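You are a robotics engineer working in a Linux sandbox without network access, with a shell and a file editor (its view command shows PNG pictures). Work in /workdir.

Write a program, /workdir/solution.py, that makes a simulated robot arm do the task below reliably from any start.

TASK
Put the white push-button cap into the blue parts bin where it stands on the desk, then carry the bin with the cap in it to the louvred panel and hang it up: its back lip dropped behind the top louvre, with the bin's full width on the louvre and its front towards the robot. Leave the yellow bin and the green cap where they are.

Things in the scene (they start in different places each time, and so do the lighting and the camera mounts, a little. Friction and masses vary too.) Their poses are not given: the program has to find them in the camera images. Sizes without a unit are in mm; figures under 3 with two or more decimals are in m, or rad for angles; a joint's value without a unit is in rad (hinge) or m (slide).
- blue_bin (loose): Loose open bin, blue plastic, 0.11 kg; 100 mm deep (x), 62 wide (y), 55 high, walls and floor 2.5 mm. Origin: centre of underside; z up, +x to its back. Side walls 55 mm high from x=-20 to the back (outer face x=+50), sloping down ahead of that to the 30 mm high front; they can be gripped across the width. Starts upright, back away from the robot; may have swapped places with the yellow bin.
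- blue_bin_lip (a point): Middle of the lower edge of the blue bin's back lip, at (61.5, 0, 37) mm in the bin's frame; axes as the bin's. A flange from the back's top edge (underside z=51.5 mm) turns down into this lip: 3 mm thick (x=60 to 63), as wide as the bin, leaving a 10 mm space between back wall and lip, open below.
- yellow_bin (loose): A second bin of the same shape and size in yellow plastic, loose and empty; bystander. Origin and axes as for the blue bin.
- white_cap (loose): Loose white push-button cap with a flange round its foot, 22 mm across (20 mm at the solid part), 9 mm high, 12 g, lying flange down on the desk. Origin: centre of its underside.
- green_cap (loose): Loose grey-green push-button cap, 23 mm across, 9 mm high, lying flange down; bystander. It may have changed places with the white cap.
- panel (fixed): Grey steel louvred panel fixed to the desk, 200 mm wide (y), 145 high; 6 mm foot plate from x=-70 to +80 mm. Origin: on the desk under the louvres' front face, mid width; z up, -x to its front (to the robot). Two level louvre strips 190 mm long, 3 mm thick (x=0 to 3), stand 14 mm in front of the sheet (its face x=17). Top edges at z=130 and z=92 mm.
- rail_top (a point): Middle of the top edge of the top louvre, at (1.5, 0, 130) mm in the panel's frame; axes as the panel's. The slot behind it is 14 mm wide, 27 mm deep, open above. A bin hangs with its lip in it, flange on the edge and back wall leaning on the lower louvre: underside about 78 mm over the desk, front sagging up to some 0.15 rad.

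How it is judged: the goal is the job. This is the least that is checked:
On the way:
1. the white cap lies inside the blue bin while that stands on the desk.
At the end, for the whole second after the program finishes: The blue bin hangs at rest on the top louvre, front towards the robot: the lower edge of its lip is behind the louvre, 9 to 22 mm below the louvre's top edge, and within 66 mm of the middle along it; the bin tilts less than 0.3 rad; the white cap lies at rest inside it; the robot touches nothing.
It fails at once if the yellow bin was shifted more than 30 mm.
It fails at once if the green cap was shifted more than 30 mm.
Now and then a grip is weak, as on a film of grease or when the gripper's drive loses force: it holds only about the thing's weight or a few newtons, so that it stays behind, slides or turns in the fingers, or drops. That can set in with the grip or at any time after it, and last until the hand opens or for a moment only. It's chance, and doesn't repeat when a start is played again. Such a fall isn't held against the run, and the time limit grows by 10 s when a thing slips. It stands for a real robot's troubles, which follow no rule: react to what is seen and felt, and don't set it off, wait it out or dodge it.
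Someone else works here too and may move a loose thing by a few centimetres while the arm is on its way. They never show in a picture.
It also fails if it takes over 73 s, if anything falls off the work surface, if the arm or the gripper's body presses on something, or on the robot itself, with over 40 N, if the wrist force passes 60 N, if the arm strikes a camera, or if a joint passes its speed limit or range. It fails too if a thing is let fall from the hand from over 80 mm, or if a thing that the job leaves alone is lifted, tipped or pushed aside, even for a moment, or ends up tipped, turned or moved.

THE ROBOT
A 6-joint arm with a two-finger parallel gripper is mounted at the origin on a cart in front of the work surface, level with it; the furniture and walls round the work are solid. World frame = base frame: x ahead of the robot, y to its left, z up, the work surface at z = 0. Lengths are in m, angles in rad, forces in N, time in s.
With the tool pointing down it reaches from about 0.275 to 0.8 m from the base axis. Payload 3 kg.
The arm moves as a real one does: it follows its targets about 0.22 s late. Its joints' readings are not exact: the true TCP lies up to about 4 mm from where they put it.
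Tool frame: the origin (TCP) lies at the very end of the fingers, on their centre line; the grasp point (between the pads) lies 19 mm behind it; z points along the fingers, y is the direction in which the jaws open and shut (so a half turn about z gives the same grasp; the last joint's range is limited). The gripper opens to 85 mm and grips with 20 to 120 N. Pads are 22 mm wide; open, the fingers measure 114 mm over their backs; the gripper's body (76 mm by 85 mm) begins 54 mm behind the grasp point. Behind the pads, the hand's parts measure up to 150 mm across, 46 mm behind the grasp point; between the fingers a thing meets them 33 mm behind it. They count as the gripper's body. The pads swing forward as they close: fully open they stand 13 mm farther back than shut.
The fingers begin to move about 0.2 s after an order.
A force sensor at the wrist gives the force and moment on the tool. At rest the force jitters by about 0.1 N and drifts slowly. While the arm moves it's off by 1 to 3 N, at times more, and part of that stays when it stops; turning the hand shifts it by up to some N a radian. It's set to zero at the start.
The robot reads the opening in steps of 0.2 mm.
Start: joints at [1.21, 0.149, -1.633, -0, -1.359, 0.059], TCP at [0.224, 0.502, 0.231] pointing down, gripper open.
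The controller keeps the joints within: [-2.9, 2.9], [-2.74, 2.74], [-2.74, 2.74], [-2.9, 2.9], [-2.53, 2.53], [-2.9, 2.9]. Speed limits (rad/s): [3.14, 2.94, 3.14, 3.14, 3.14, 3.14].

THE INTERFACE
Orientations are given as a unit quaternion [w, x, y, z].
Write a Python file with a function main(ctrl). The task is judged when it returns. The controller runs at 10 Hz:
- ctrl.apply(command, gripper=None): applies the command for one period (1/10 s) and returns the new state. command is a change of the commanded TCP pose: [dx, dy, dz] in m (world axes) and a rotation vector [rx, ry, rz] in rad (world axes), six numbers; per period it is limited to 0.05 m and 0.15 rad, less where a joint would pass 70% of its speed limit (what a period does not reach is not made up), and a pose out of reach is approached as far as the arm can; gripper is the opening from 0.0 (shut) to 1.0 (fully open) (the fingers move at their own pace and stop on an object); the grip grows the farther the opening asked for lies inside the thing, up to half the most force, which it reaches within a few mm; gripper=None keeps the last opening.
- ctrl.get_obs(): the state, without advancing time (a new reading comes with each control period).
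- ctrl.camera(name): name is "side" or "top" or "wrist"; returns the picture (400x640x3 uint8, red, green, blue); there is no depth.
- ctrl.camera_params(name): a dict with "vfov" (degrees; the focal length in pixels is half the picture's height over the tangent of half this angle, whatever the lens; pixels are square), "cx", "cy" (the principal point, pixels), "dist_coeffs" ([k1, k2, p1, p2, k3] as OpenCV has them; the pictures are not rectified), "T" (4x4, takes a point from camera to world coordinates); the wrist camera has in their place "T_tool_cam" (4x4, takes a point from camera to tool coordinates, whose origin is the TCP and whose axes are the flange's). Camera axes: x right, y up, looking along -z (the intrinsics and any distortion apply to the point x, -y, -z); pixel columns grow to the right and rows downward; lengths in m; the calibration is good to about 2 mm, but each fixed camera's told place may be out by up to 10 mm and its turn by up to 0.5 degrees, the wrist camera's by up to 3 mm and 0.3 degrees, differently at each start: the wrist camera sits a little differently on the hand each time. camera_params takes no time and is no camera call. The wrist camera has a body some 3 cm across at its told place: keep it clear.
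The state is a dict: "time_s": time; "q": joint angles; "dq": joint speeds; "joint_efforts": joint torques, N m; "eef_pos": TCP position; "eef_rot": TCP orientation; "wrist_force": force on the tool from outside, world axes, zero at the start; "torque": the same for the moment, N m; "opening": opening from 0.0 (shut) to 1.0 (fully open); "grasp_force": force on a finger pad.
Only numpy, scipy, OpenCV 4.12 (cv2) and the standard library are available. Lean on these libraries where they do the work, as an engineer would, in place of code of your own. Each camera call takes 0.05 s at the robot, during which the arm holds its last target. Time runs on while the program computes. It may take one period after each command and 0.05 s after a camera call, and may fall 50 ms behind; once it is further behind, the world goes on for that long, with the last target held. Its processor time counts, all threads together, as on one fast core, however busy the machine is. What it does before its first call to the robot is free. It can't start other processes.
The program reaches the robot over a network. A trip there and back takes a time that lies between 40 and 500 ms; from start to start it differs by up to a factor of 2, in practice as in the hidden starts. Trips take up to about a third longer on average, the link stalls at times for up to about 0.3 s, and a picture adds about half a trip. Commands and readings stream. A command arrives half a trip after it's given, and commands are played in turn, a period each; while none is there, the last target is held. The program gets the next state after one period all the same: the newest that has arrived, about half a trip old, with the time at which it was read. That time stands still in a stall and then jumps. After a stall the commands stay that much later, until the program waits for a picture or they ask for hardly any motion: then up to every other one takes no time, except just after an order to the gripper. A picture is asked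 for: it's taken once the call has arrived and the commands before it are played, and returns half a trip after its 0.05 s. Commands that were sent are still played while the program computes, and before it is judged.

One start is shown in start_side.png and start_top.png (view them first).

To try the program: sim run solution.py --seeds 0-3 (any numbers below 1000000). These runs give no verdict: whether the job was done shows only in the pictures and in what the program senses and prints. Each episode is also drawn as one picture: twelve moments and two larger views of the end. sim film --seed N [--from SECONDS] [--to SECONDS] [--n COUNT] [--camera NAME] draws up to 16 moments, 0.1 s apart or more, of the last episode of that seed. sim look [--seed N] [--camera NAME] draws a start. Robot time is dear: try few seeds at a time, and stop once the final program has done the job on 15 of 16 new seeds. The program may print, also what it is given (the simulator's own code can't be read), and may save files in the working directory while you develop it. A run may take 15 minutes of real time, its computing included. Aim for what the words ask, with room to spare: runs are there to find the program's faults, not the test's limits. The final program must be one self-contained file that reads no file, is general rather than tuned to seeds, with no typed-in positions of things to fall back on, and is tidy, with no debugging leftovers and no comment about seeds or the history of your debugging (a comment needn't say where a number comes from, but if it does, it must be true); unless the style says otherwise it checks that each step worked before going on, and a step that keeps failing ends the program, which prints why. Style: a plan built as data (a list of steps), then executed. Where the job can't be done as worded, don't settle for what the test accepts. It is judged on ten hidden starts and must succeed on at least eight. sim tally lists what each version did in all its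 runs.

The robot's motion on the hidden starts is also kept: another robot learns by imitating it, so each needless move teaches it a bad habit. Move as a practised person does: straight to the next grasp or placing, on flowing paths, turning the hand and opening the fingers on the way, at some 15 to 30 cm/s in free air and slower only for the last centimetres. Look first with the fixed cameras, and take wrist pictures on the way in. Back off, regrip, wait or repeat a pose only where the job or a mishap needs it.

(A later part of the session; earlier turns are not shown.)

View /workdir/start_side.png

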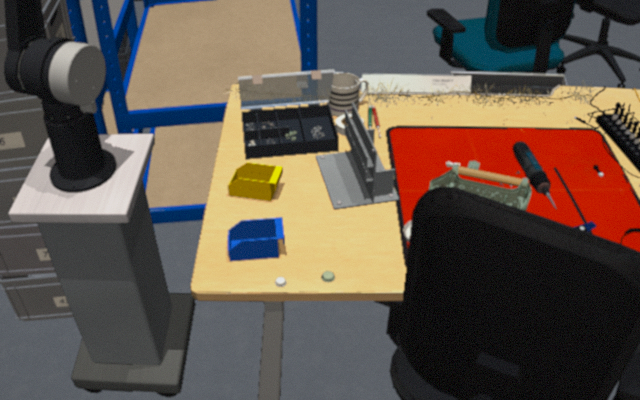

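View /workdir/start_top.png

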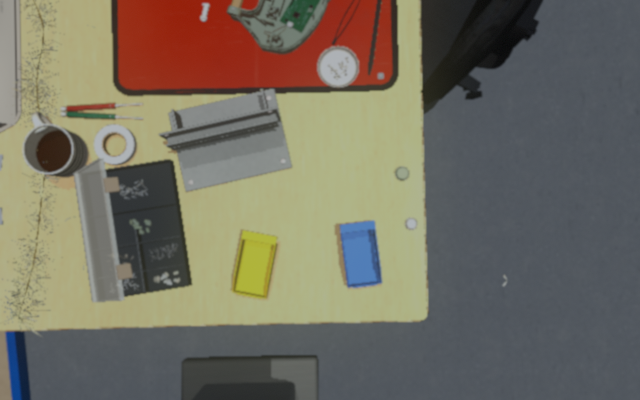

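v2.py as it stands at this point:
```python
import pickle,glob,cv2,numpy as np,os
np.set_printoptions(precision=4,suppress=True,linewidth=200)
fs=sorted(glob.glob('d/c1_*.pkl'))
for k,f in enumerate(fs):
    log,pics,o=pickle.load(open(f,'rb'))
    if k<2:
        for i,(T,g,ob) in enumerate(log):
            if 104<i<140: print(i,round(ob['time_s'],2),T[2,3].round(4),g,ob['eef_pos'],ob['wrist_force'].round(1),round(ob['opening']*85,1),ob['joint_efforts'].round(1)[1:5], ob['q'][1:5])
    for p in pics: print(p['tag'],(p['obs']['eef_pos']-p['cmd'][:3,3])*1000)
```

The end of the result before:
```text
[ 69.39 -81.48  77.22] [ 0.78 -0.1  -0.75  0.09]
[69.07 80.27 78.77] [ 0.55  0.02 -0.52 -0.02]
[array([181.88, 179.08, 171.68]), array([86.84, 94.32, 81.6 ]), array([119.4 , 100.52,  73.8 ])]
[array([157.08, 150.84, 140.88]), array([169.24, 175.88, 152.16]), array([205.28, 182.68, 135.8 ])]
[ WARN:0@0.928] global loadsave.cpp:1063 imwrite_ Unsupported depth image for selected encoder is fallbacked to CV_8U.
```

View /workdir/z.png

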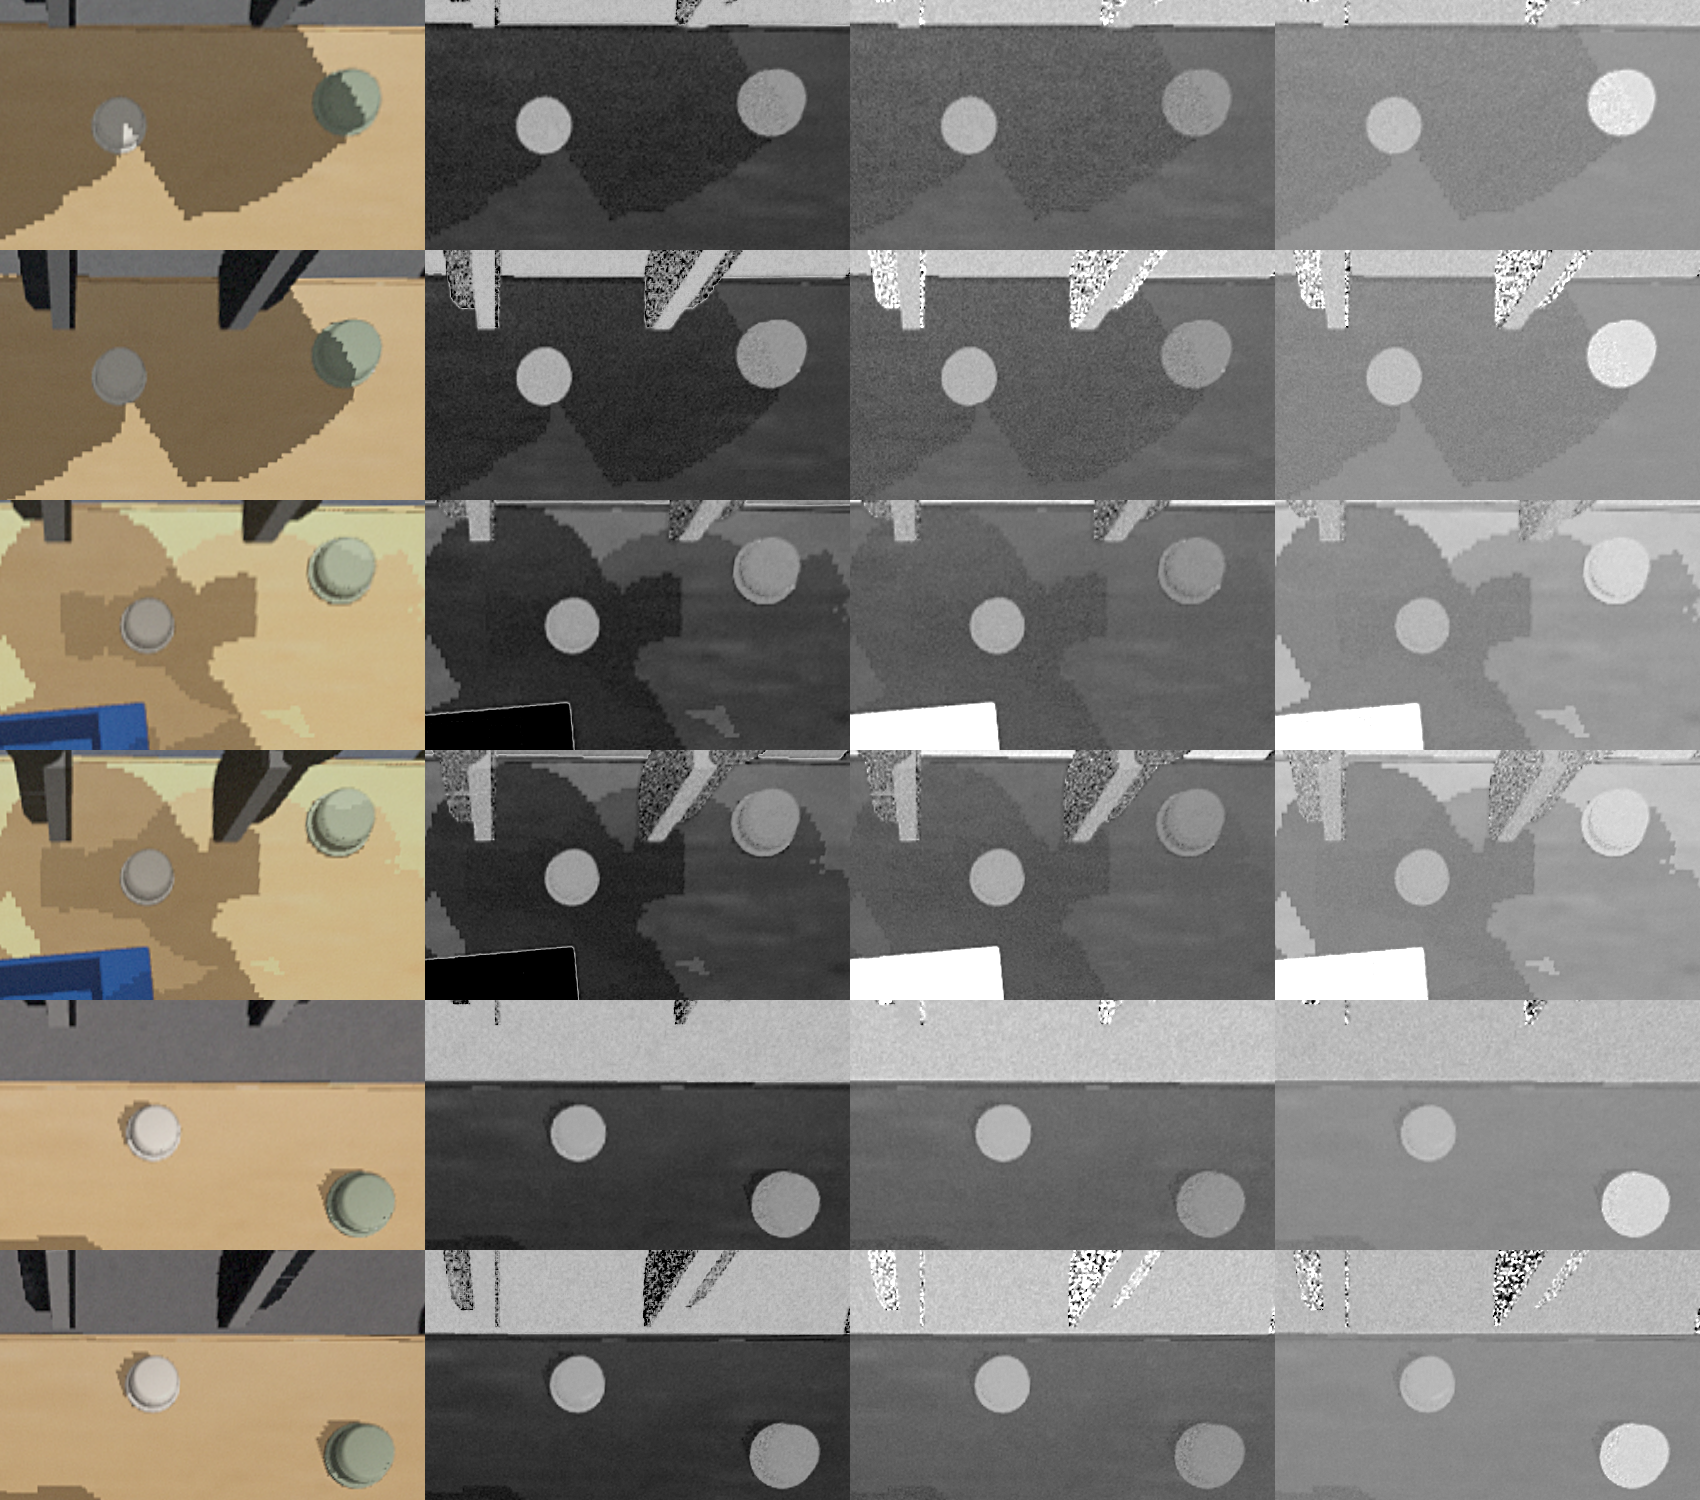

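```bash
cd /workdir; cat > solution.py <<'E'
"""Put the white cap into the blue bin, then hang the bin on the panel's top louvre.

The top camera gives a rough map of the desk.  Each grasp and each placing is then aimed
with one wrist picture taken on the way in.  For the hooking, the held bin and the louvre
are measured in the same picture, so that errors of the camera's mount cancel.

The job is the list PLAN at the end of the file.  A step that finds that it has not worked
raises a Setback; REMEDIES says what is done about it and where the plan is taken up again.
Lengths are in m and angles in rad, except where a shape is marked as given in mm.
"""
import itertools
from collections import Counter, deque
from dataclasses import dataclass
from typing import NamedTuple

import cv2
import numpy as np
from scipy.ndimage import convolve1d, map_coordinates, maximum_filter
from scipy.optimize import least_squares
from scipy.spatial.transform import Rotation

cv2.setNumThreads(1)


class Setback(Exception):
    """A step has not worked; `kind` is a key of REMEDIES, or "fatal"."""

    def __init__(self, kind, why):
        super().__init__(why)
        self.kind = kind


# ---------------------------------------------------------------- poses and shapes

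def pose(xyz, yaw=0.0, pitch=0.0, roll=0.0):
    T = np.eye(4)
    T[:3, :3] = Rotation.from_euler("ZYX", [yaw, pitch, roll]).as_matrix()
    T[:3, 3] = xyz
    return T


def transform(T, points):
    return np.asarray(points) @ T[:3, :3].T + T[:3, 3]


def angles(T):
    """Yaw, pitch and roll of a pose."""
    return Rotation.from_matrix(T[:3, :3]).as_euler("ZYX")


def tilt(T):
    return np.arccos(np.clip(T[2, 2], -1, 1))


def raised(T, dz):
    return pose([0, 0, dz]) @ T


def at_height(T, z):
    return raised(T, z - T[2, 3])


def box(x, y, z):
    """Corners of a box whose ranges are given in mm."""
    return np.array(list(itertools.product(x, y, z))) / 1000


def polyline(*corners):
    """Closely spaced points along a line whose corners are given in mm."""
    return np.vstack([np.linspace(a, b, 25) for a, b in zip(corners, corners[1:])]) / 1000


inv = np.linalg.inv

# Shapes are lists of convex pieces, each given by its corners.
BIN = [np.vstack([box((-50, 50), (-31, 31), (0, 30)), box((-20, 50), (-31, 31), (55,))]),
       box((50, 63), (-31, 31), (51.5, 55)),
       box((60, 63), (-31, 31), (37, 55))]
PANEL = [box((-70, 80), (-100, 100), (0, 6)), box((17, 21), (-100, 100), (0, 145)),
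         box((0, 3), (-95, 95), (100, 130)), box((0, 17), (-95, 95), (100, 103)),
         box((0, 3), (-95, 95), (62, 92)), box((0, 17), (-95, 95), (62, 65)),
         box((21, 70), (-82, -78), (0, 78)), box((21, 70), (78, 82), (0, 78))]
BIN_RIM = polyline((-50, -31, 30), (-20, -31, 55), (63, -31, 55), (63, 31, 55),
                   (-20, 31, 55), (-50, 31, 30), (-50, -31, 30))
BIN_MOUTH = np.vstack([box((-47,), (-28, 28), (30,)), box((-20, 47), (-28, 28), (55,))])
CAP_RIM = polyline((-12, -12, 9), (12, -12, 9), (12, 12, 9), (-12, 12, 9), (-12, -12, 9))
PANEL_RIM = polyline((0, -100, 145), (0, 100, 145))
LIP = np.array([0.0615, 0.0, 0.037])
CAP_RADIUS = 0.011
LOUVRE_TOP = 0.130
LOUVRE_BACK, SHEET_FACE = 0.003, 0.017
PLATE_TOP = 0.006

# The bin in the panel's frame when it is let go: the louvre midway between back wall and
# lip, the flange just above the louvre's edge.
HOOKED = pose([-0.0535, 0.0, 0.080])
OVER_SLOT = raised(HOOKED, 0.028)
BEFORE_SLOT = pose([-0.032, 0.0, 0.0]) @ OVER_SLOT

REACH = (np.array([0.27, -0.50]), np.array([0.80, 0.30]))   # corners of the area searched


# ---------------------------------------------------------------- seeing

class View:
    """A picture with the pose and the lens of the camera that took it."""

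    def __init__(self, image, params, world_from_camera):
        self.image = image.astype(np.float32)
        self.camera_from_world = inv(world_from_camera)
        self.focal = image.shape[0] / 2 / np.tan(np.radians(params["vfov"]) / 2)
        self.centre = np.array([params["cx"], params["cy"]])
        self.distortion = params["dist_coeffs"]
        smooth = cv2.blur(self.image, (3, 3))
        red, green, blue = cv2.split(smooth)
        self.is_blue = blue - red > 0.2 * (blue + red + 20)
        self.is_black = (cv2.max(cv2.max(red, green), blue) < 45) & ~self.is_blue
        self.coolness = self.image[..., 2] - self.image[..., 0]

    def project(self, points):
        k1, k2, p1, p2, k3 = self.distortion
        c = transform(self.camera_from_world, points)
        depth = np.maximum(-c[..., 2], 1e-3)
        x, y = c[..., 0] / depth, -c[..., 1] / depth
        r2 = np.minimum(x * x + y * y, 2.0)     # beyond this the lens model folds back
        radial = 1 + r2 * (k1 + r2 * (k2 + r2 * k3))
        u = x * radial + 2 * p1 * x * y + p2 * (r2 + 2 * x * x)
        v = y * radial + 2 * p2 * x * y + p1 * (r2 + 2 * y * y)
        return np.stack([u, v], axis=-1) * self.focal + self.centre

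    def plan(self, area, z, step):
        """Red, green and blue of the level plane at height z; columns along x, rows along y."""
        x, y = np.meshgrid(*(np.arange(lo, hi, step) for lo, hi in zip(*area)))
        pixels = self.project(np.dstack([x, y, np.full_like(x, z)])).astype(np.float32)
        return cv2.split(cv2.remap(self.image, pixels, None, cv2.INTER_LINEAR))


def around(xy, radius):
    return xy[:2] - radius, xy[:2] + radius


def neutrality(red, green, blue):
    """Near 1 for white and grey, in light or shadow; lower for anything coloured."""
    return np.minimum(np.minimum(red, green), blue) / (np.maximum(np.maximum(red, green), blue) + 1)


def outline(view, shape, T):
    """Points on the silhouette of a shape: in its own frame, in pixels, and outward normals."""
    filled = np.zeros(view.image.shape[:2], np.uint8)
    points, normals = [np.empty((0, 3))], [np.empty((0, 2))]
    for piece in shape:
        pixels = view.project(transform(T, piece)).astype(np.float32)
        hull = cv2.convexHull(pixels, returnPoints=False)[:, 0]
        cv2.fillConvexPoly(filled, np.round(pixels[hull] * 16).astype(np.int32), 1, shift=4)
        for i, j in zip(hull, np.roll(hull, -1)):
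            du, dv = pixels[j] - pixels[i]
            length = np.hypot(du, dv)
            count = min(int(length / 4), 60)
            if count:
                along = (np.arange(count)[:, None] + 0.5) / count
                points.append(piece[i] + along * (piece[j] - piece[i]))
                normals.append(np.tile([dv / length, -du / length], (count, 1)))
    points, normals = np.vstack(points), np.vstack(normals)
    pixels = view.project(transform(T, points))
    outer = map_coordinates(filled, (pixels + 2.5 * normals).T[::-1], order=0, cval=1) == 0
    return points[outer], pixels[outer], normals[outer]


def find_edges(feature, hidden, pixels, normals, reach):
    """Where `feature` drops along each normal: offsets in pixels, which were found, which in view."""
    least = 12.0
    steps = np.arange(-reach - 1, reach + 1.1, 0.5)
    samples = (pixels[:, None] + steps[:, None] * normals[:, None]).astype(np.float32)
    profile = cv2.remap(feature, samples, None, cv2.INTER_LINEAR, borderMode=cv2.BORDER_REPLICATE)
    blocked = cv2.remap(hidden, samples, None, cv2.INTER_NEAREST, borderValue=1)
    blocked = cv2.dilate(blocked, np.ones((1, 9), np.uint8))[:, 2:-2] > 0
    drop = np.where(blocked, 0, profile[:, :-4] - profile[:, 4:])
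    steps = steps[2:-2]
    merit = np.minimum(drop, 4 * least) * (1 - 0.5 * (steps / reach) ** 2) + 0.05 * drop
    best = merit.argmax(axis=1)[:, None]
    peak = np.take_along_axis(drop, best, axis=1)
    weight = np.clip(drop - peak / 2, 0, None) * (abs(steps - steps[best]) <= 2)
    offsets = weight @ steps / (weight.sum(axis=1) + 1e-9)
    return offsets, peak[:, 0] > least, ~blocked[:, len(steps) // 2]


class Fit(NamedTuple):
    pose: np.ndarray
    support: float      # share of the visible silhouette that lies on an edge in the picture


def fit_shape(view, shape, guess, leeway, feature, hidden, reaches):
    """Move a shape until its silhouette lies on the edges where `feature` drops outwards.

    `leeway` is how far x, y, z, yaw, pitch and roll may be off in the guess, and `reaches`
    how many pixels are searched for an edge in each round.
    """
    def moved(x):
        change = x * leeway
        return guess @ pose(change[:3], *change[3:])

    hidden = hidden.astype(np.uint8)
    x = np.zeros(6)
    for reach in reaches:
        points, pixels, normals = outline(view, shape, moved(x))
        if len(points) < 20:
            return Fit(guess, 0.0)
        offsets, found, visible = find_edges(feature, hidden, pixels, normals, reach)
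        if found.sum() < 20:
            return Fit(guess, 0.0)
        edges = (pixels + offsets[:, None] * normals)[found]
        points, normals, scale = points[found], normals[found], max(0.6, reach / 5)

        def misses(x):
            return ((view.project(transform(moved(x), points)) - edges) * normals).sum(axis=1)

        def residuals(x):
            miss = misses(x)
            return np.r_[np.sign(miss) * scale * np.sqrt(np.log1p((miss / scale) ** 2)), x]

        x = least_squares(residuals, x, max_nfev=8, ftol=1e-3).x
    return Fit(moved(x), (abs(misses(x)) < 1.2).sum() / max(visible.sum(), found.sum()))


# Leeways for fit_shape.
FLAT_ON_DESK = np.array([0.02, 0.02, 0.0003, 0.1, 0.002, 0.002])
STANDING = np.array([0.02, 0.02, 0.003, 0.1, 0.002, 0.002])
LEANING = np.array([0.02, 0.02, 0.005, 0.1, 0.05, 0.05])
HELD = np.array([0.01, 0.003, 0.01, 0.02, 0.15, 0.01])
FAR, NEAR = (8, 4, 2), (24, 12, 6, 3)     # reaches for the fixed cameras and the wrist camera
GOOD_FIT, FAIR_FIT = 0.78, 0.6


def best_fit(fits):
    """The first good fit, or else the best one if it is fair, or else None."""
    best = None
    for fit in fits:
        if fit.support >= GOOD_FIT:
            return fit.pose
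        if fit.support >= (best.support if best else FAIR_FIT):
            best = fit
    return best.pose if best else None


def fit_bin(view, guesses, leeway, reaches=NEAR):
    return best_fit(fit_shape(view, BIN, guess, leeway, view.coolness, view.is_black, reaches)
                    for guess in guesses)


def fit_panel(view, guess, leeway, reaches=NEAR):
    greyness = np.minimum(view.coolness, 0)
    hidden = view.is_black | view.is_blue
    shifts = [(0, 0), (0.015, 0), (-0.015, 0), (0, 0.015), (0, -0.015)]
    return best_fit(fit_shape(view, PANEL, guess @ pose([*shift, 0]), leeway, greyness, hidden, reaches)
                    for shift in shifts)


def spot_bin(view, colour, area):
    """Rough poses of the bin of a colour, back away from the robot first; none if it is not seen."""
    step = 0.002
    red, green, blue = view.plan(area, 0.04, step)
    if colour == "blue":
        mask = blue - red > 0.18 * (blue + red + 20)
    else:
        yellow = np.minimum(red, green)
        mask = (yellow - blue > 0.33 * (yellow + blue + 20)) & (green > 0.7 * red)
    contours, _ = cv2.findContours(mask.astype(np.uint8), cv2.RETR_EXTERNAL, cv2.CHAIN_APPROX_SIMPLE)
    rects = [cv2.minAreaRect(c) for c in contours if cv2.contourArea(c) * step ** 2 > 0.002]
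    if not rects:
        return []
    centre, size, turn = min(
        rects, key=lambda r: abs(max(r[1]) * step - 0.113) + abs(min(r[1]) * step - 0.062))
    yaw = np.radians(turn) + (np.pi / 2 if size[0] < size[1] else 0)
    yaw = (yaw + np.pi / 2) % np.pi - np.pi / 2
    middle = [*(area[0] + np.array(centre) * step), 0]
    return [pose(middle, yaw + flip) @ pose([-0.0065, 0, 0]) for flip in (0, np.pi)]


def find_standing_bin(view, near, radius, reaches=NEAR):
    """Pose of the blue bin standing within `radius` of the pose `near`, or None."""
    def guesses():
        yield at_height(pose(near[:3, 3], angles(near)[0]), 0)
        yield from spot_bin(view, "blue", around(near[:2, 3], radius + 0.07))

    found = fit_bin(view, guesses(), LEANING, reaches)
    return found if found is not None and tilt(found) < 0.25 and found[2, 3] < 0.02 else None


def spot_panel(view):
    """Rough pose of the panel: the best match of its foot plate's rectangle to the grey areas."""
    step = 0.005
    red, green, blue = view.plan(REACH, PLATE_TOP, step)
    grey = ((neutrality(red, green, blue) > 0.8) & (green > 55)).astype(np.float32)
    u, v = np.meshgrid(*[np.arange(-29, 30) * step] * 2)
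    matches = []
    for yaw in np.arange(-0.7, 0.71, 0.07):
        x, y = u * np.cos(yaw) + v * np.sin(yaw), v * np.cos(yaw) - u * np.sin(yaw)
        outside = np.maximum(abs(x) - 0.075, abs(y) - 0.1)
        plate, border = outside < 0, (outside > 0) & (outside < 0.02)
        kernel = plate / plate.sum() - border / border.sum()
        _, score, _, cell = cv2.minMaxLoc(cv2.filter2D(grey, -1, kernel))
        matches.append((score, yaw, cell))
    _, yaw, cell = max(matches)
    return pose([*(REACH[0] + np.array(cell) * step), 0], yaw) @ pose([-0.005, 0, 0])


def find_caps(view, area, on_grey=False):
    """Positions of the caps seen in an area, by colour ("white", "green").

    A cap is a disc that is more neutral in colour than nearly all its surroundings or,
    with `on_grey`, brighter than them.
    """
    step = 0.002
    red, green, blue = view.plan(area, 0.004, step)
    feature = 0.6 * np.log(blue + 10) if on_grey else neutrality(red, green, blue)
    ground = (np.maximum(green, blue) > 50) & (green > 0.6 * red)
    distance = np.hypot(*np.mgrid[-7:8, -7:8]) * step
    disc = (distance < 0.0085) / (distance < 0.0085).sum()
    inside = cv2.filter2D(feature, -1, disc)
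    outside = cv2.blur(np.where(ground, feature, 5).astype(np.float32), (3, 3))
    ring = [np.round(0.0175 / step * np.array([np.sin(a), np.cos(a)])).astype(int)
            for a in np.arange(8) * np.pi / 4]
    surround = np.sort([np.roll(outside, shift, axis=(0, 1)) for shift in ring], axis=0)[-3]
    contrast = (inside - surround)[9:-9, 9:-9]
    peaks = np.argwhere((contrast > 0.08) & (contrast == maximum_filter(contrast, 9)))
    caps = {}
    for row, col in sorted(peaks + 9, key=lambda p: -contrast[p[0] - 9, p[1] - 9]):
        patch = np.s_[row - 7:row + 8, col - 7:col + 8]
        r, g, b = ((channel[patch] * disc).sum() + 1 for channel in (red, green, blue))
        blob = (feature[patch] > (inside[row, col] + surround[row, col]) / 2) & (distance < 0.0145)
        share = blob.sum() * step ** 2 / (np.pi * CAP_RADIUS ** 2)
        if neutrality(r, g, b) > 0.72 and g > 55 and share > 0.45:
            centre = np.argwhere(blob).mean(axis=0) + [row - 7, col - 7]
            colour = "green" if g / np.sqrt(r * b) > 1.065 else "white"
            caps.setdefault(colour, area[0] + centre[::-1] * step)
    return caps


def cap_in_bin(view, bin_pose):
    """Whether a good part of a white cap shows through the bin's mouth."""
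    mouth = np.zeros(view.image.shape[:2], np.uint8)
    corners = view.project(transform(bin_pose, BIN_MOUTH))
    cv2.fillConvexPoly(mouth, cv2.convexHull(corners.astype(np.int32)), 1)
    red, green, blue = view.image[cv2.erode(mouth, np.ones((3, 3), np.uint8)) > 0].T
    white = (neutrality(red, green, blue) > 0.7) & (green > 65)
    centre, edge = view.project(transform(bin_pose, [[0, 0, 0.01], [0, CAP_RADIUS, 0.01]]))
    return white.sum() > 0.2 * np.pi * np.sum((edge - centre) ** 2)


# ---------------------------------------------------------------- moving

PERIOD = 0.1
FAST, BRISK, SLOW = 0.28, 0.16, 0.05      # m/s
ACCELERATION = 0.8                        # m/s^2
LEVER = 0.2                               # a turn of 1 rad counts as this much path
STROKE = 0.085                            # the fingers' full opening
FORCE_LIMIT = 12.0                        # N of change that count as a knock
LAG = (0.1, 0.2, 0.45, 0.25, 0.0)         # weights of the last five targets in the arm's pose

# The "hand" frame is the tool frame turned half about x, so that its z points up like the
# things' frames.  The jaws move along its y; the wrist camera sits on its +x side.
FLIP = np.diag([1.0, -1.0, -1.0, 1.0])


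class Waypoint(NamedTuple):
    pose: np.ndarray
    speed: float = FAST     # on the way to it
    blend: float = 0.03     # the corner is rounded from this far before it
    opening: float = None   # ordered on the way to it


def to_vector(hand):
    """A hand pose as a point of the space in which paths are laid out.

    The yaw is taken within half a turn of the arm's direction, as the last joint has it.
    """
    yaw, pitch, roll = angles(hand)
    bearing = np.arctan2(hand[1, 3], hand[0, 3])
    yaw = bearing + (yaw - bearing + np.pi) % (2 * np.pi) - np.pi
    return np.r_[hand[:3, 3], LEVER * np.array([yaw, pitch, roll])]


def to_pose(vector):
    return pose(vector[:3], *(vector[3:] / LEVER))


def trajectory(start, waypoints):
    """Targets for each period along a rounded path, and the waypoint that each one leads to."""
    corners, kept = [to_vector(start)], []
    for waypoint in waypoints:
        corner = to_vector(waypoint.pose)
        if np.linalg.norm(corner - corners[-1]) > 2e-4:
            corners.append(corner)
            kept.append(waypoint)
    if not kept:
        return []
    legs = np.diff(corners, axis=0)
    lengths = np.linalg.norm(legs, axis=1)
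    headings = legs / lengths[:, None]
    path, owner = [corners[0]], [0]
    u = np.linspace(0, 1, 21)[1:, None]
    for i, waypoint in enumerate(kept):
        corner, last = corners[i + 1], i + 1 == len(kept)
        blend = 0 if last else min(waypoint.blend, 0.49 * lengths[i], 0.49 * lengths[i + 1])
        entry = corner - blend * headings[i]
        count = int(np.linalg.norm(entry - path[-1]) / 0.002) + 3
        path.extend(np.linspace(path[-1], entry, count)[1:])
        owner.extend([i] * (count - 1))
        if not last:
            exit_ = corner + blend * headings[i + 1]
            path.extend((1 - u) ** 2 * entry + 2 * u * (1 - u) * corner + u ** 2 * exit_)
            owner.extend([i] * 10 + [i + 1] * 10)

    path = np.array(path)
    ds = np.linalg.norm(np.diff(path, axis=0), axis=1)
    tangents = np.diff(path, axis=0) / ds[:, None]
    curvature = 2 * np.linalg.norm(np.diff(tangents, axis=0), axis=1) / (ds[1:] + ds[:-1])
    speed = np.array([kept[i].speed for i in owner])
    speed[1:-1] = np.minimum(speed[1:-1], np.sqrt(ACCELERATION / (curvature + 1e-6)))
    speed[[0, -1]] = 0
    gain = 2 * ACCELERATION * np.r_[0, np.cumsum(ds)]
    from_start = np.minimum.accumulate(speed ** 2 - gain) + gain
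    to_stop = np.minimum.accumulate((speed ** 2 + gain)[::-1])[::-1] - gain
    speed = np.sqrt(np.clip(np.minimum(from_start, to_stop), 0, None))
    times = np.r_[0, np.cumsum(2 * ds / (speed[1:] + speed[:-1]))]

    ticks = np.linspace(0, times[-1], int(np.ceil(times[-1] / PERIOD)) + 1)
    ticks = convolve1d(np.r_[ticks, ticks[-1]], [0.2, 0.6, 0.2], mode="nearest")[1:]
    targets = np.column_stack([np.interp(ticks, times, column) for column in path.T])
    owners = np.take(owner, np.searchsorted(times, ticks), mode="clip")
    return [(to_pose(target), kept[i]) for target, i in zip(targets, owners)]


class Robot:
    def __init__(self, ctrl):
        self.ctrl = ctrl
        self.state = ctrl.get_obs()
        self.target = self.measured()
        self.recent = deque([self.target] * len(LAG), maxlen=len(LAG))

    def measured(self):
        T = pose(self.state["eef_pos"])
        T[:3, :3] = Rotation.from_quat(self.state["eef_rot"], scalar_first=True).as_matrix()
        return T @ FLIP

    @property
    def opening(self):
        return self.state["opening"] * STROKE

    def send(self, target, opening=None):
        turn = Rotation.from_matrix(target[:3, :3] @ self.target[:3, :3].T).as_rotvec()
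        command = np.r_[target[:3, 3] - self.target[:3, 3], turn]
        self.state = self.ctrl.apply(command, gripper=None if opening is None else opening / STROKE)
        self.target = target
        self.recent.append(target)

    def move(self, *waypoints, watch=None, guarded=True):
        """Follow the waypoints, calling `watch` each period; a knock stops the move."""
        force = self.state["wrist_force"]
        for target, waypoint in trajectory(self.target, waypoints):
            self.send(target, waypoint.opening)
            if watch:
                watch()
            if guarded and np.linalg.norm(self.state["wrist_force"] - force) > FORCE_LIMIT:
                self.send(raised(self.measured(), 0.01))
                raise Setback("knock", "the hand met something on its way")

    def grip(self, width):
        """Close the fingers; whether they came to rest, pressing firmly, on something that wide."""
        for _ in range(14):
            before = self.opening
            self.send(self.target, 0.0)
            if self.opening < 0.003:
                return False
            if self.state["grasp_force"] > 15 and abs(self.opening - before) < 0.002:
                break
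        return self.state["grasp_force"] > 15 and -0.014 < self.opening - width < 0.006

    def release(self, opening):
        """Open the fingers and wait until they are seen to move."""
        before = self.opening
        for _ in range(12):
            self.send(self.target, opening)
            if self.opening > min(before + 0.002, opening - 0.002):
                return
        raise Setback("fatal", "the fingers do not open")

    def look(self, camera="wrist", settle=0):
        """Take a picture; returns it and the hand's pose at that moment.

        After `settle` periods at rest that pose is read; otherwise the arm is still
        catching up, and it is worked out from the last targets.
        """
        for _ in range(settle):
            self.send(self.target)
        hand = to_pose(np.dot(LAG, [to_vector(target) for target in self.recent]))
        image = self.ctrl.camera(camera)
        self.state = self.ctrl.get_obs()
        self.recent.extend([self.target] * len(LAG))
        if settle:
            hand = self.measured()
        params = self.ctrl.camera_params(camera)
        mount = hand @ FLIP @ params["T_tool_cam"] if camera == "wrist" else params["T"]
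        return View(image, params, mount), hand


def clearance(hand, opening, obstacles):
    """Sideways gap between the lowered hand and the nearest of some points on things' rims."""
    x, y, z = transform(inv(hand), obstacles).T
    half_depth = np.interp(z, [0.038, 0.044, 0.065, 0.073], [0.013, 0.020, 0.020, 0.038])
    half_width = opening / 2 + np.interp(z, [0.038, 0.048, 0.09], [0.015, 0.032, 0.045])
    return np.maximum(abs(x) - half_depth, abs(y) - half_width)[z > -0.002].min(initial=1.0)


# ---------------------------------------------------------------- the steps

HOVER = 0.082               # height at which the fingertips pass over the bins
CAP_GRIP_HEIGHT = 0.003     # of the fingertips over the cap's underside
CAP_WIDTH, CAP_OPENING = 0.020, 0.042
CAP_IN_BIN = pose([-0.009, 0.0, 0.008])     # the fingertips in the bin's frame, setting it down
BIN_WIDTH = 0.062
BIN_GRIP = pose([0.005, 0.0, 0.016])        # the hand in the bin's frame, over its centre of mass


@dataclass
class Job:
    """The robot and what is known of the things; caps are xy positions, the rest poses."""
    robot: Robot
    cap: np.ndarray = None
    green: np.ndarray = None
    bin: np.ndarray = None
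    yellow: np.ndarray = None
    panel: np.ndarray = None
    hand_in_bin: np.ndarray = None      # while the bin is held
    map_aligned: bool = False

    def ground(self, points):
        """Height of what lies under some points: the panel's foot plate, or the desk."""
        x, y, _ = transform(inv(self.panel), np.atleast_2d(points)).T
        return PLATE_TOP if np.any((abs(x - 0.005) < 0.078) & (abs(y) < 0.103)) else 0.0

    def bystanders(self):
        rims = [transform(self.yellow, BIN_RIM), transform(self.panel, PANEL_RIM)]
        if self.green is not None:
            rims.append(CAP_RIM + [*self.green, 0])
        return np.vstack(rims)

    def holding_cap(self):
        if self.robot.opening < 0.005:
            raise Setback("cap lost", "the cap has slipped out of the fingers")

    def holding_bin(self):
        if self.robot.opening < BIN_WIDTH - 0.016:
            raise Setback("bin lost", "the bin has slipped out of the fingers")


def rise(robot, blend=0.03):
    """The waypoint, if one is needed, that takes the hand clear of the bins before it travels."""
    if robot.target[2, 3] > HOVER - 0.012:
        return []
    return [Waypoint(at_height(robot.target, HOVER), BRISK, blend)]


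def descent(goal, opening=None):
    """Waypoints from hovering: line up above the bins' rims, come down, and slow at the end."""
    return [Waypoint(at_height(goal, HOVER - 0.014), BRISK, 0.01, opening),
            Waypoint(raised(goal, 0.01), BRISK), Waypoint(goal, SLOW)]


def within_joint_range(hand):
    turn = to_vector(hand)[3] / LEVER - np.arctan2(hand[1, 3], hand[0, 3])
    return abs(turn) < 2.75


def cap_grasp(job):
    """Hand pose on the cap: clear of its neighbours, and turned as for the bin if possible."""
    obstacles = np.vstack([job.bystanders(), transform(job.bin, BIN_RIM)])
    spot = [*job.cap, job.ground([*job.cap, 0]) + CAP_GRIP_HEIGHT]
    yaw = angles(job.bin)[0] + np.pi / 2
    options = []
    for turn in np.radians(np.arange(-150, 61, 15)):
        hand = pose(spot, yaw + turn)
        if within_joint_range(hand):
            gap = clearance(hand, CAP_OPENING, obstacles)
            options.append((min(gap, 0.01) - 0.001 * abs(turn), gap, hand))
    _, gap, hand = max(options, key=lambda option: option[0])
    return hand, gap


def cap_placing(job):
    """Hand pose in the bin, jaws along its length: that way the fingers reach its floor."""
    spot = transform(job.bin @ CAP_IN_BIN, [0, 0, 0])
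    spot[2] = CAP_IN_BIN[2, 3] + job.ground(transform(job.bin, BIN[0]))
    hands = [pose(spot, angles(job.bin)[0] + turn) for turn in (np.pi / 2, -np.pi / 2)]
    return next(hand for hand in hands if within_joint_range(hand))


def bin_grasp(job):
    """Hand pose across the bin; higher up if the wrist camera would come down on the panel."""
    hand = job.bin @ BIN_GRIP
    x, y, _ = transform(inv(job.panel) @ hand, [0.08, 0.022, 0])
    if x > -0.03 and abs(y) < 0.135:
        hand = at_height(hand, max(hand[2, 3], 0.034))
    return hand


def survey(job):
    """Find all the things in a picture from the top camera."""
    view, _ = job.robot.look("top")
    caps = find_caps(view, REACH)
    job.cap, job.green = caps.get("white"), caps.get("green")
    job.bin = fit_bin(view, spot_bin(view, "blue", REACH)[:1], FLAT_ON_DESK, FAR)
    job.yellow = next(iter(spot_bin(view, "yellow", REACH)), None)
    job.panel = fit_panel(view, spot_panel(view), FLAT_ON_DESK, FAR)
    things = {"white cap": job.cap, "blue bin": job.bin, "yellow bin": job.yellow, "panel": job.panel}
    missing = [name for name, place in things.items() if place is None]
    if missing:
        raise Setback("again", "not found: " + ", ".join(missing))


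def reach_cap(job):
    """Go over the cap and find it, and its neighbours, with the wrist camera."""
    robot = job.robot
    hover = at_height(cap_grasp(job)[0], HOVER)
    route = rise(robot)
    start, goal = to_vector(robot.target), to_vector(hover)
    if np.linalg.norm(goal[:2] - start[:2]) > 0.4:      # from afar: stay above the desk's clutter
        route.append(Waypoint(at_height(to_pose(0.4 * start + 0.6 * goal), 0.2), FAST, 0.2, CAP_OPENING))
    robot.move(*route, Waypoint(hover, opening=CAP_OPENING))

    view, _ = robot.look()
    caps = find_caps(view, around(job.cap, 0.14))
    if "white" not in caps and job.ground([*job.cap, 0]):
        caps = find_caps(view, around(job.cap, 0.05), on_grey=True)
    if "white" not in caps:
        raise Setback("cap lost", "the cap is not where it was")
    if not job.map_aligned:     # the least shift of a cap is the top camera's own error
        shifts = [caps["white"] - job.cap]
        if "green" in caps and job.green is not None:
            shifts.append(caps["green"] - job.green)
        shift = min(shifts, key=np.linalg.norm)
        if np.linalg.norm(shift) < 0.022:
            job.bin, job.yellow, job.panel = (pose([*shift, 0]) @ T for T in (job.bin, job.yellow, job.panel))
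        job.map_aligned = True
    job.cap, job.green = caps["white"], caps.get("green", job.green)
    seen = find_standing_bin(view, job.bin, 0.05)
    if seen is not None:
        job.bin = seen


def grip_cap(job):
    hand, gap = cap_grasp(job)
    if gap < 0:
        raise Setback("fatal", "the cap lies where the fingers have no room")
    job.robot.move(*descent(hand, CAP_OPENING))
    if not job.robot.grip(CAP_WIDTH):
        job.robot.release(CAP_OPENING)
        raise Setback("cap missed", "no firm grip on the cap")


def carry_cap(job):
    """Carry the cap over the blue bin, round the yellow one, and find the bin from there."""
    robot = job.robot
    hover = at_height(cap_placing(job), HOVER)
    route = rise(robot, 0.04)
    start, goal = to_vector(robot.target), to_vector(hover)
    line = np.linspace(start, goal, 30)
    gaps = np.linalg.norm(line[:, :2] - job.yellow[:2, 3], axis=1)
    if gaps.min() < 0.075 and 0 < gaps.argmin() < len(line) - 1:
        bypass = line[gaps.argmin()].copy()
        bypass[:3] = job.yellow[0, 3] + 0.11, job.yellow[1, 3] + 0.03 * np.sign(goal[1] - start[1]), HOVER
        route.append(Waypoint(to_pose(bypass), FAST, 0.08))
    robot.move(*route, Waypoint(hover), watch=job.holding_cap)

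    view, _ = robot.look()
    job.holding_cap()
    seen = find_standing_bin(view, job.bin, 0.08)
    if seen is None:
        raise Setback("bin unseen", "the blue bin is not where it was")
    job.bin = seen


def lower_cap(job):
    job.robot.move(*descent(cap_placing(job)))
    job.robot.release(CAP_WIDTH + 0.008)


def reach_bin(job):
    """Come up and turn across the bin; see where it stands and that the cap is in it."""
    robot = job.robot
    hover = at_height(pose(bin_grasp(job)[:3, 3], angles(job.bin)[0]), HOVER)
    if not within_joint_range(hover):
        raise Setback("fatal", "the bin stands turned beyond the hand's range")
    route = [Waypoint(at_height(robot.target, HOVER - 0.006), BRISK, 0.015)] if rise(robot) else []
    robot.move(*route, Waypoint(hover, opening=STROKE))

    view, _ = robot.look()
    seen = find_standing_bin(view, job.bin, 0.08)
    if seen is None:
        raise Setback("bin lost", "the blue bin is not where it was")
    job.bin = seen
    if not cap_in_bin(view, job.bin):
        raise Setback("cap lost", "the cap is not in the bin")


def grip_bin(job):
    hand = bin_grasp(job)
    opening = STROKE if clearance(hand, STROKE, job.bystanders()) > 0.006 else BIN_WIDTH + 0.012
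    if clearance(hand, opening, job.bystanders()) < 0:
        raise Setback("fatal", "the bin stands where the fingers have no room")
    job.robot.move(*descent(hand, opening))
    if not job.robot.grip(BIN_WIDTH):
        job.robot.release(opening)
        raise Setback("bin missed", "no firm grip on the bin")
    job.hand_in_bin = inv(job.bin) @ hand
    job.hand_in_bin[1, 3] = 0


def find_held_bin(job, view, hand):
    """Pose of the bin in the fingers, where it may have slid or turned; updates the grip."""
    pads = pose([0, 0, 0.02])
    slips = [(0, 0), (0.015, 0), (0.01, 0.3), (0.01, -0.3), (0.028, 0), (0.015, 0.6), (0.015, -0.6)]
    guesses = (hand @ pads @ pose([0, 0, -slide], 0, turn) @ inv(job.hand_in_bin @ pads)
               for slide, turn in slips)
    seen = fit_bin(view, guesses, HELD)
    job.holding_bin()
    if seen is None:
        raise Setback("bin askew", "the bin is not seen as it was gripped")
    job.hand_in_bin = inv(seen) @ hand
    return seen


def carry_bin(job):
    """Carry the bin to just before the slot; measure both it and the louvre there."""
    robot = job.robot
    route = []
    start = inv(job.panel) @ robot.target @ inv(job.hand_in_bin)
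    too_near = transform(start, BIN_RIM)[:, 0].max() + 0.015
    if too_near > 0:            # come away from the louvres before rising past them
        lift = 0.003 if start[2, 3] < 0.04 else 0.0
        start = pose([-too_near, 0, lift]) @ start
        route.append(Waypoint(job.panel @ start @ job.hand_in_bin, SLOW, 0.008))
    if start[2, 3] < 0.04:
        route.append(Waypoint(job.panel @ at_height(start, 0.078) @ job.hand_in_bin, BRISK, 0.04))
    robot.move(*route, Waypoint(job.panel @ BEFORE_SLOT @ job.hand_in_bin, 0.22), watch=job.holding_bin)

    view, hand = robot.look(settle=2)
    find_held_bin(job, view, hand)
    if tilt(job.hand_in_bin) > 0.3 or job.hand_in_bin[2, 3] > 0.042:
        raise Setback("bin askew", "the bin has slipped too far in the fingers")
    seen = fit_panel(view, job.panel, STANDING)
    if seen is None:
        raise Setback("again", "the louvre is not seen clearly")
    job.panel = seen


def hook_bin(job):
    """Take the lip over the louvre and down into the slot, and see that it is in."""
    robot = job.robot
    before, over, hooked = (job.panel @ place @ job.hand_in_bin for place in (
        pose([-0.016, 0, 0]) @ OVER_SLOT, OVER_SLOT, HOOKED))
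    robot.move(Waypoint(before, 0.1, 0.01), Waypoint(over, 0.08, 0.008), Waypoint(hooked, SLOW),
               watch=job.holding_bin)

    view, hand = robot.look(settle=1)
    x, _, z = transform(inv(job.panel) @ find_held_bin(job, view, hand), LIP)
    if not (LOUVRE_BACK < x < SHEET_FACE and z < LOUVRE_TOP - 0.007):
        raise Setback("not hooked", "the lip is not in the slot")


def hangs(job, view):
    """Pose of the bin if it is seen hanging on the top louvre, else None."""
    flange = pose([0.056, 0, 0.0515])
    guesses = (job.panel @ HOOKED @ flange @ pose([-0.002, 0, -0.001], 0, -sag) @ inv(flange)
               for sag in (0.12, 0.0))
    seen = fit_bin(view, guesses, HELD * [1, 4, 1, 3, 1, 1])
    if seen is None:
        return None
    x, y, z = transform(inv(job.panel) @ seen, LIP)
    hooked = LOUVRE_BACK < x < SHEET_FACE and abs(y) < 0.06 and 0.009 < LOUVRE_TOP - z < 0.022
    return seen if hooked and tilt(seen) < 0.3 else None


def leave_bin(job):
    """Let go, lift the hand clear, and see that the bin hangs with the cap in it."""
    robot = job.robot
    robot.release(STROKE)
    job.hand_in_bin = None
    robot.move(Waypoint(at_height(robot.target, HOOKED[2, 3] + HOVER), BRISK))
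    view, _ = robot.look()
    seen = hangs(job, view)
    if seen is None:
        raise Setback("bin lost", "the bin is not hanging on the louvre")
    if not cap_in_bin(view, seen):
        raise Setback("fatal", "the bin hangs, but the cap is not seen in it")


# ---------------------------------------------------------------- remedies

def come_clear(job):
    """Lift the hand, and whatever it holds, straight up to where it can see and travel."""
    robot = job.robot
    robot.move(*rise(robot), guarded=False)


def searching_views(job):
    """Pictures in which to look for a lost thing; the last ones from higher up."""
    robot = job.robot
    for camera in ("wrist", "side", "top"):
        yield camera, robot.look(camera, settle=1)[0]
    lookout = robot.target[:3, 3] + [-0.06, 0, 0]
    robot.move(Waypoint(at_height(pose(lookout), 0.22)))
    for camera in ("wrist", "side", "top"):
        yield camera, robot.look(camera, settle=1)[0]


def search_cap(job):
    """Find the cap again; it may also have fallen into the blue bin."""
    job.robot.release(CAP_OPENING)
    area = around(job.robot.target[:2, 3], 0.3)
    area = np.maximum(area[0], REACH[0]), np.minimum(area[1], REACH[1])
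    for camera, view in searching_views(job):
        cap = find_caps(view, area).get("white")
        if cap is None:
            cap = find_caps(view, around(transform(job.panel, [-0.03, 0, 0]), 0.13), on_grey=True).get("white")
            if cap is None or not job.ground([*cap, 0]):
                continue
        x, y, _ = transform(inv(job.bin), [*cap, 0])
        if abs(x) < 0.05 and abs(y) < 0.031:
            raise Setback("bin missed", "the cap is in the bin already")
        job.cap = cap
        return
    raise Setback("fatal", "the cap is nowhere to be seen")


def locate_bin(job):
    """Find the blue bin again, standing on the desk."""
    for camera, view in searching_views(job):
        below = at_height(pose(job.robot.target[:3, 3], angles(job.bin)[0]), 0)
        seen = find_standing_bin(view, below, 0.2, NEAR if camera == "wrist" else FAR)
        if seen is not None:
            job.bin = seen
            return
    raise Setback("fatal", "the blue bin is not seen standing upright anywhere")


def search_bin(job):
    """After a slip: the bin has come down on the desk, or else onto the louvre."""
    robot = job.robot
    robot.release(STROKE)
    job.hand_in_bin = None
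    come_clear(job)
    if np.linalg.norm(robot.target[:2, 3] - (job.panel @ HOOKED)[:2, 3]) < 0.025:
        if hangs(job, robot.look(settle=1)[0]) is not None:
            raise Setback("bin hangs", "the bin has dropped onto the louvre")
    locate_bin(job)


def unhook(job):
    """Lift the held bin back over the louvre."""
    if job.hand_in_bin is not None:
        here = inv(job.panel) @ job.robot.target @ inv(job.hand_in_bin)
        if here[0, 3] > HOOKED[0, 3] - 0.01:
            job.robot.move(Waypoint(raised(job.robot.target, max(0.0, OVER_SLOT[2, 3] - here[2, 3])), SLOW),
                           watch=job.holding_bin, guarded=False)


def set_bin_down(job):
    """Stand the bin where it was picked up, so as to grip it afresh."""
    robot = job.robot
    lean = np.clip(angles(job.hand_in_bin)[1], -0.35, 0.35)
    hand = pose(transform(job.bin, BIN_GRIP[:3, 3]), angles(job.bin)[0], lean)
    lowest = transform(hand @ inv(job.hand_in_bin), BIN[0])[:, 2].min()
    hand = raised(hand, job.ground(transform(job.bin, BIN[0])) + 0.005 - lowest)
    robot.move(Waypoint(raised(hand, 0.075), BRISK), Waypoint(raised(hand, 0.02), BRISK), Waypoint(hand, SLOW),
               watch=job.holding_bin)
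    robot.release(STROKE)
    job.hand_in_bin = None


# ---------------------------------------------------------------- the plan

PLAN = [survey,
        reach_cap, grip_cap, carry_cap, lower_cap,
        reach_bin, grip_bin, carry_bin, hook_bin, leave_bin]

# Kind of setback: (steps that put it right, step at which the plan is taken up again).
REMEDIES = {
    "cap missed": ([], reach_cap),
    "cap lost": ([come_clear, search_cap], reach_cap),
    "bin unseen": ([locate_bin], carry_cap),
    "bin missed": ([], reach_bin),
    "bin lost": ([search_bin], reach_bin),
    "bin askew": ([unhook, set_bin_down], reach_bin),
    "not hooked": ([unhook], carry_bin),
    "bin hangs": ([], leave_bin),
}

# The same for a knock, by the step in which it came.
AFTER_KNOCK = {
    grip_cap: ([come_clear], reach_cap),
    lower_cap: ([come_clear], carry_cap),
    grip_bin: ([come_clear], reach_bin),
    carry_bin: ([], carry_bin),
    hook_bin: ([unhook], carry_bin),
    set_bin_down: ([search_bin], reach_bin),
}

MOST_SETBACKS = 4       # in any one step


def main(ctrl):
    job = Job(Robot(ctrl))
    todo, setbacks = list(PLAN), Counter()
    while todo:
        step = todo.pop(0)
        try:
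            step(job)
        except Setback as setback:
            print(f"{job.robot.state['time_s']:.1f} s, {step.__name__}: {setback}")
            setbacks[step] += 1
            remedy = AFTER_KNOCK.get(step) if setback.kind == "knock" else REMEDIES.get(setback.kind)
            if setbacks[step] > MOST_SETBACKS or (remedy is None and setback.kind != "again"):
                print(f"Giving up in {step.__name__}: {setback}.")
                return
            if remedy is None:
                todo.insert(0, step)
            else:
                todo = remedy[0] + PLAN[PLAN.index(remedy[1]):]
    print("Done: the bin hangs on the top louvre with the cap in it.")
E
cat > t4.py <<'E'
import solution as S, numpy as np, pickle,glob,os,time
np.set_printoptions(precision=3,suppress=True,linewidth=200)
import sys
of=S.fit_shape
def fs(*a):
    r=of(*a); print('  q %.2f'%r.support,end=''); return r
S.fit_shape=fs
class R:
    def look(s,n): return S.View(d[n],d[n+'_p'],d[n+'_p']['T']),None
for f in sorted(glob.glob('d/p*.pkl'),key=os.path.getmtime):
    d=pickle.load(open(f,'rb')); j=S.Job(R()); t=time.time()
    try: S.survey(j)
    except S.Setback as e: print(e); continue
    t=time.time()-t
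    print(j.cap,j.green,*[np.r_[T[:2,3],S.angles(T)[0]] for T in (j.bin,j.yellow,j.panel)],'%.2f'%t, S.find_caps(R().look('side')[0],S.REACH), round(S.cap_grasp(j)[1],3))
for f in sorted(glob.glob('d/c1_*.pkl')):
    log,pics,o=pickle.load(open(f,'rb'))
    for p in pics[2:8]:
        T=np.eye(4);T[:3,:3]=S.Rotation.from_quat(p['obs']['eef_rot'],scalar_first=True).as_matrix();T[:3,3]=p['obs']['eef_pos']
        v=S.View(p['im'],p['p'],T@p['p']['T_tool_cam']); t=time.time()
        B=S.find_standing_bin(v,o['blue'],.08)
        print(p['tag'],S.find_caps(v,S.around(o['cap'],.14)),None if B is None else (B[:3,3],S.angles(B),S.cap_in_bin(v,B)),'%.2f'%(time.time()-t))
E
python3 t4.py | sed 's/array//g'
```

```text
  q 1.00  q 0.93[ 0.505 -0.348] [ 0.598 -0.359] [ 0.45  -0.247  0.23 ] [ 0.461 -0.062 -0.405] [ 0.672 -0.117 -0.222] 1.13 {'white': ([ 0.496, -0.348]), 'green': ([ 0.588, -0.36 ])} 0.037
  q 1.00  q 0.90[ 0.583 -0.35 ] [ 0.517 -0.351] [ 0.439 -0.266  0.045] [ 0.432 -0.07  -0.077] [ 0.654 -0.023  0.203] 0.62 {'white': ([ 0.593, -0.372]), 'green': ([ 0.527, -0.373])} 0.018
  q 0.75  q 0.97[ 0.596 -0.354] [ 0.518 -0.358] [ 0.452 -0.284 -0.106] [ 0.433 -0.091 -0.079] [ 0.644 -0.13   0.037] 1.94 {'white': ([ 0.602, -0.353]), 'green': ([ 0.524, -0.357])} 0.028
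  q 1.00  q 1.00[ 0.528 -0.358] [ 0.605 -0.353] [ 0.445 -0.255 -0.169] [ 0.456 -0.068 -0.305] [ 0.659 -0.111 -0.18 ] 0.28 {'white': ([ 0.527, -0.352]), 'green': ([ 0.605, -0.347])} 0.025
  q 0.79  q 0.92[0.645 0.148] [0.505 0.12 ] [ 0.447 -0.255 -0.106] [ 0.441 -0.082 -0.121] [ 0.67  -0.086 -0.192] 0.35 {'white': ([ 0.519, -0.344]), 'green': ([ 0.598, -0.37 ])} 0.086
  q 1.00  q 0.91[0.69  0.183] [0.517 0.137] [ 0.432 -0.083 -0.182] [ 0.43  -0.243 -0.266] [ 0.672 -0.054 -0.103] 0.35 {'white': ([ 0.588, -0.34 ]), 'green': ([ 0.525, -0.339])} 0.098
  q 1.00  q 1.00[ 0.53  -0.351] [ 0.586 -0.345] [ 0.458 -0.078  0.001] [ 0.45  -0.28   0.111] [ 0.661 -0.112 -0.049] 0.99 {'white': ([ 0.537, -0.338]), 'green': ([ 0.593, -0.333])} 0.008
  q 1.00  q 0.94[0.69  0.185] [ 0.603 -0.348] [ 0.457 -0.264  0.297] [ 0.441 -0.066 -0.225] [ 0.668 -0.042 -0.115] 0.28 {'white': ([ 0.507, -0.353]), 'green': ([ 0.594, -0.345])} 0.081
  q 1.00  q 0.97[0.673 0.143] [0.512 0.114] [ 0.455 -0.088  0.015] [ 0.432 -0.267 -0.251] [ 0.653 -0.036  0.124] 0.30 {'white': ([ 0.506, -0.359]), 'green': ([ 0.595, -0.363])} 0.041
  q 0.75  q 0.90[0.665 0.15 ] [ 0.608 -0.355] [ 0.462 -0.059  0.348] [ 0.44  -0.26  -0.371] [ 0.687 -0.112  0.122] 0.33 {'white': ([ 0.517, -0.335]), 'green': ([ 0.59 , -0.355])} 0.118
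  q 1.00  q 0.85[ 0.522 -0.341] [ 0.597 -0.36 ] [ 0.442 -0.241  0.301] [ 0.446 -0.089 -0.197] [ 0.679 -0.12  -0.155] 0.28 {'white': ([ 0.519, -0.33 ]), 'green': ([ 0.595, -0.35 ])} 0.021
  q 1.00  q 0.97[ 0.496 -0.371] [ 0.581 -0.342] [ 0.421 -0.064 -0.122] [ 0.445 -0.26  -0.095] [ 0.632 -0.091 -0.208] 0.34 {'white': ([ 0.51 , -0.366]), 'green': ([ 0.595, -0.336])} 0.032
  q 1.00cap {'white': ([ 0.502, -0.349]), 'green': ([ 0.593, -0.357])} (([ 0.446, -0.247, -0.   ]), ([0.244, 0.017, 0.004]), np.False_) 0.05
  q 1.00cap2 {'white': ([ 0.502, -0.349]), 'green': ([ 0.593, -0.356])} (([ 0.447, -0.247,  0.001]), ([ 0.244, -0.009,  0.002]), np.False_) 0.06
  q 1.00held {'green': ([ 0.594, -0.358])} (([ 0.447, -0.247,  0.001]), ([ 0.244, -0.   , -0.004]), np.False_) 0.04
  q 0.81bin {} (([ 0.446, -0.247, -0.   ]), ([ 0.242,  0.021, -0.011]), np.True_) 0.06
  q 0.88bin2 {} (([ 0.447, -0.248, -0.   ]), ([ 0.243,  0.015, -0.004]), np.True_) 0.05
  q 0.98bin3 {'white': ([ 0.456, -0.229]), 'green': ([ 0.591, -0.356])} (([ 0.443, -0.246,  0.   ]), ([0.241, 0.005, 0.001]), np.True_) 0.04
  q 1.00cap {'white': ([ 0.523, -0.336]), 'green': ([ 0.6  , -0.357])} (([ 0.455, -0.259, -0.004]), ([-0.088,  0.01 , -0.002]), np.False_) 0.04
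  q 1.00cap2 {'white': ([ 0.523, -0.336]), 'green': ([ 0.602, -0.36 ])} (([ 0.455, -0.259, -0.004]), ([-0.088,  0.011, -0.003]), np.False_) 0.04
  q 0.98held {'white': ([ 0.506, -0.337]), 'green': ([ 0.466, -0.318])} (([ 0.456, -0.259, -0.003]), ([-0.087,  0.008, -0.002]), np.False_) 0.05
  q 0.80bin {'green': ([ 0.389, -0.237])} (([ 0.455, -0.258, -0.004]), ([-0.09 ,  0.012, -0.01 ]), np.True_) 0.05
  q 0.86bin2 {'green': ([ 0.392, -0.235])} (([ 0.456, -0.259, -0.003]), ([-0.088,  0.008, -0.004]), np.True_) 0.04
  q 1.00bin3 {'white': ([ 0.416, -0.246])} (([ 0.455, -0.258, -0.004]), ([-0.09 ,  0.011, -0.002]), np.True_) 0.04
  q 0.00cap {'white': ([ 0.51, -0.37]), 'green': ([ 0.593, -0.341])} None 0.02
  q 0.00cap2 {'white': ([ 0.509, -0.369]), 'green': ([ 0.593, -0.34 ])} None 0.02
  q 0.00held {'white': ([ 0.499, -0.369]), 'green': ([ 0.592, -0.34 ])} None 0.01
  q 0.79bin {} (([ 0.433, -0.064, -0.002]), ([-0.121,  0.009, -0.015]), np.True_) 0.06
  q 0.85bin2 {} (([ 0.434, -0.065, -0.002]), ([-0.122,  0.008, -0.011]), np.True_) 0.06
  q 0.91bin3 {} (([ 0.43 , -0.062, -0.002]), ([-0.12 ,  0.023, -0.011]), np.True_) 0.07
```

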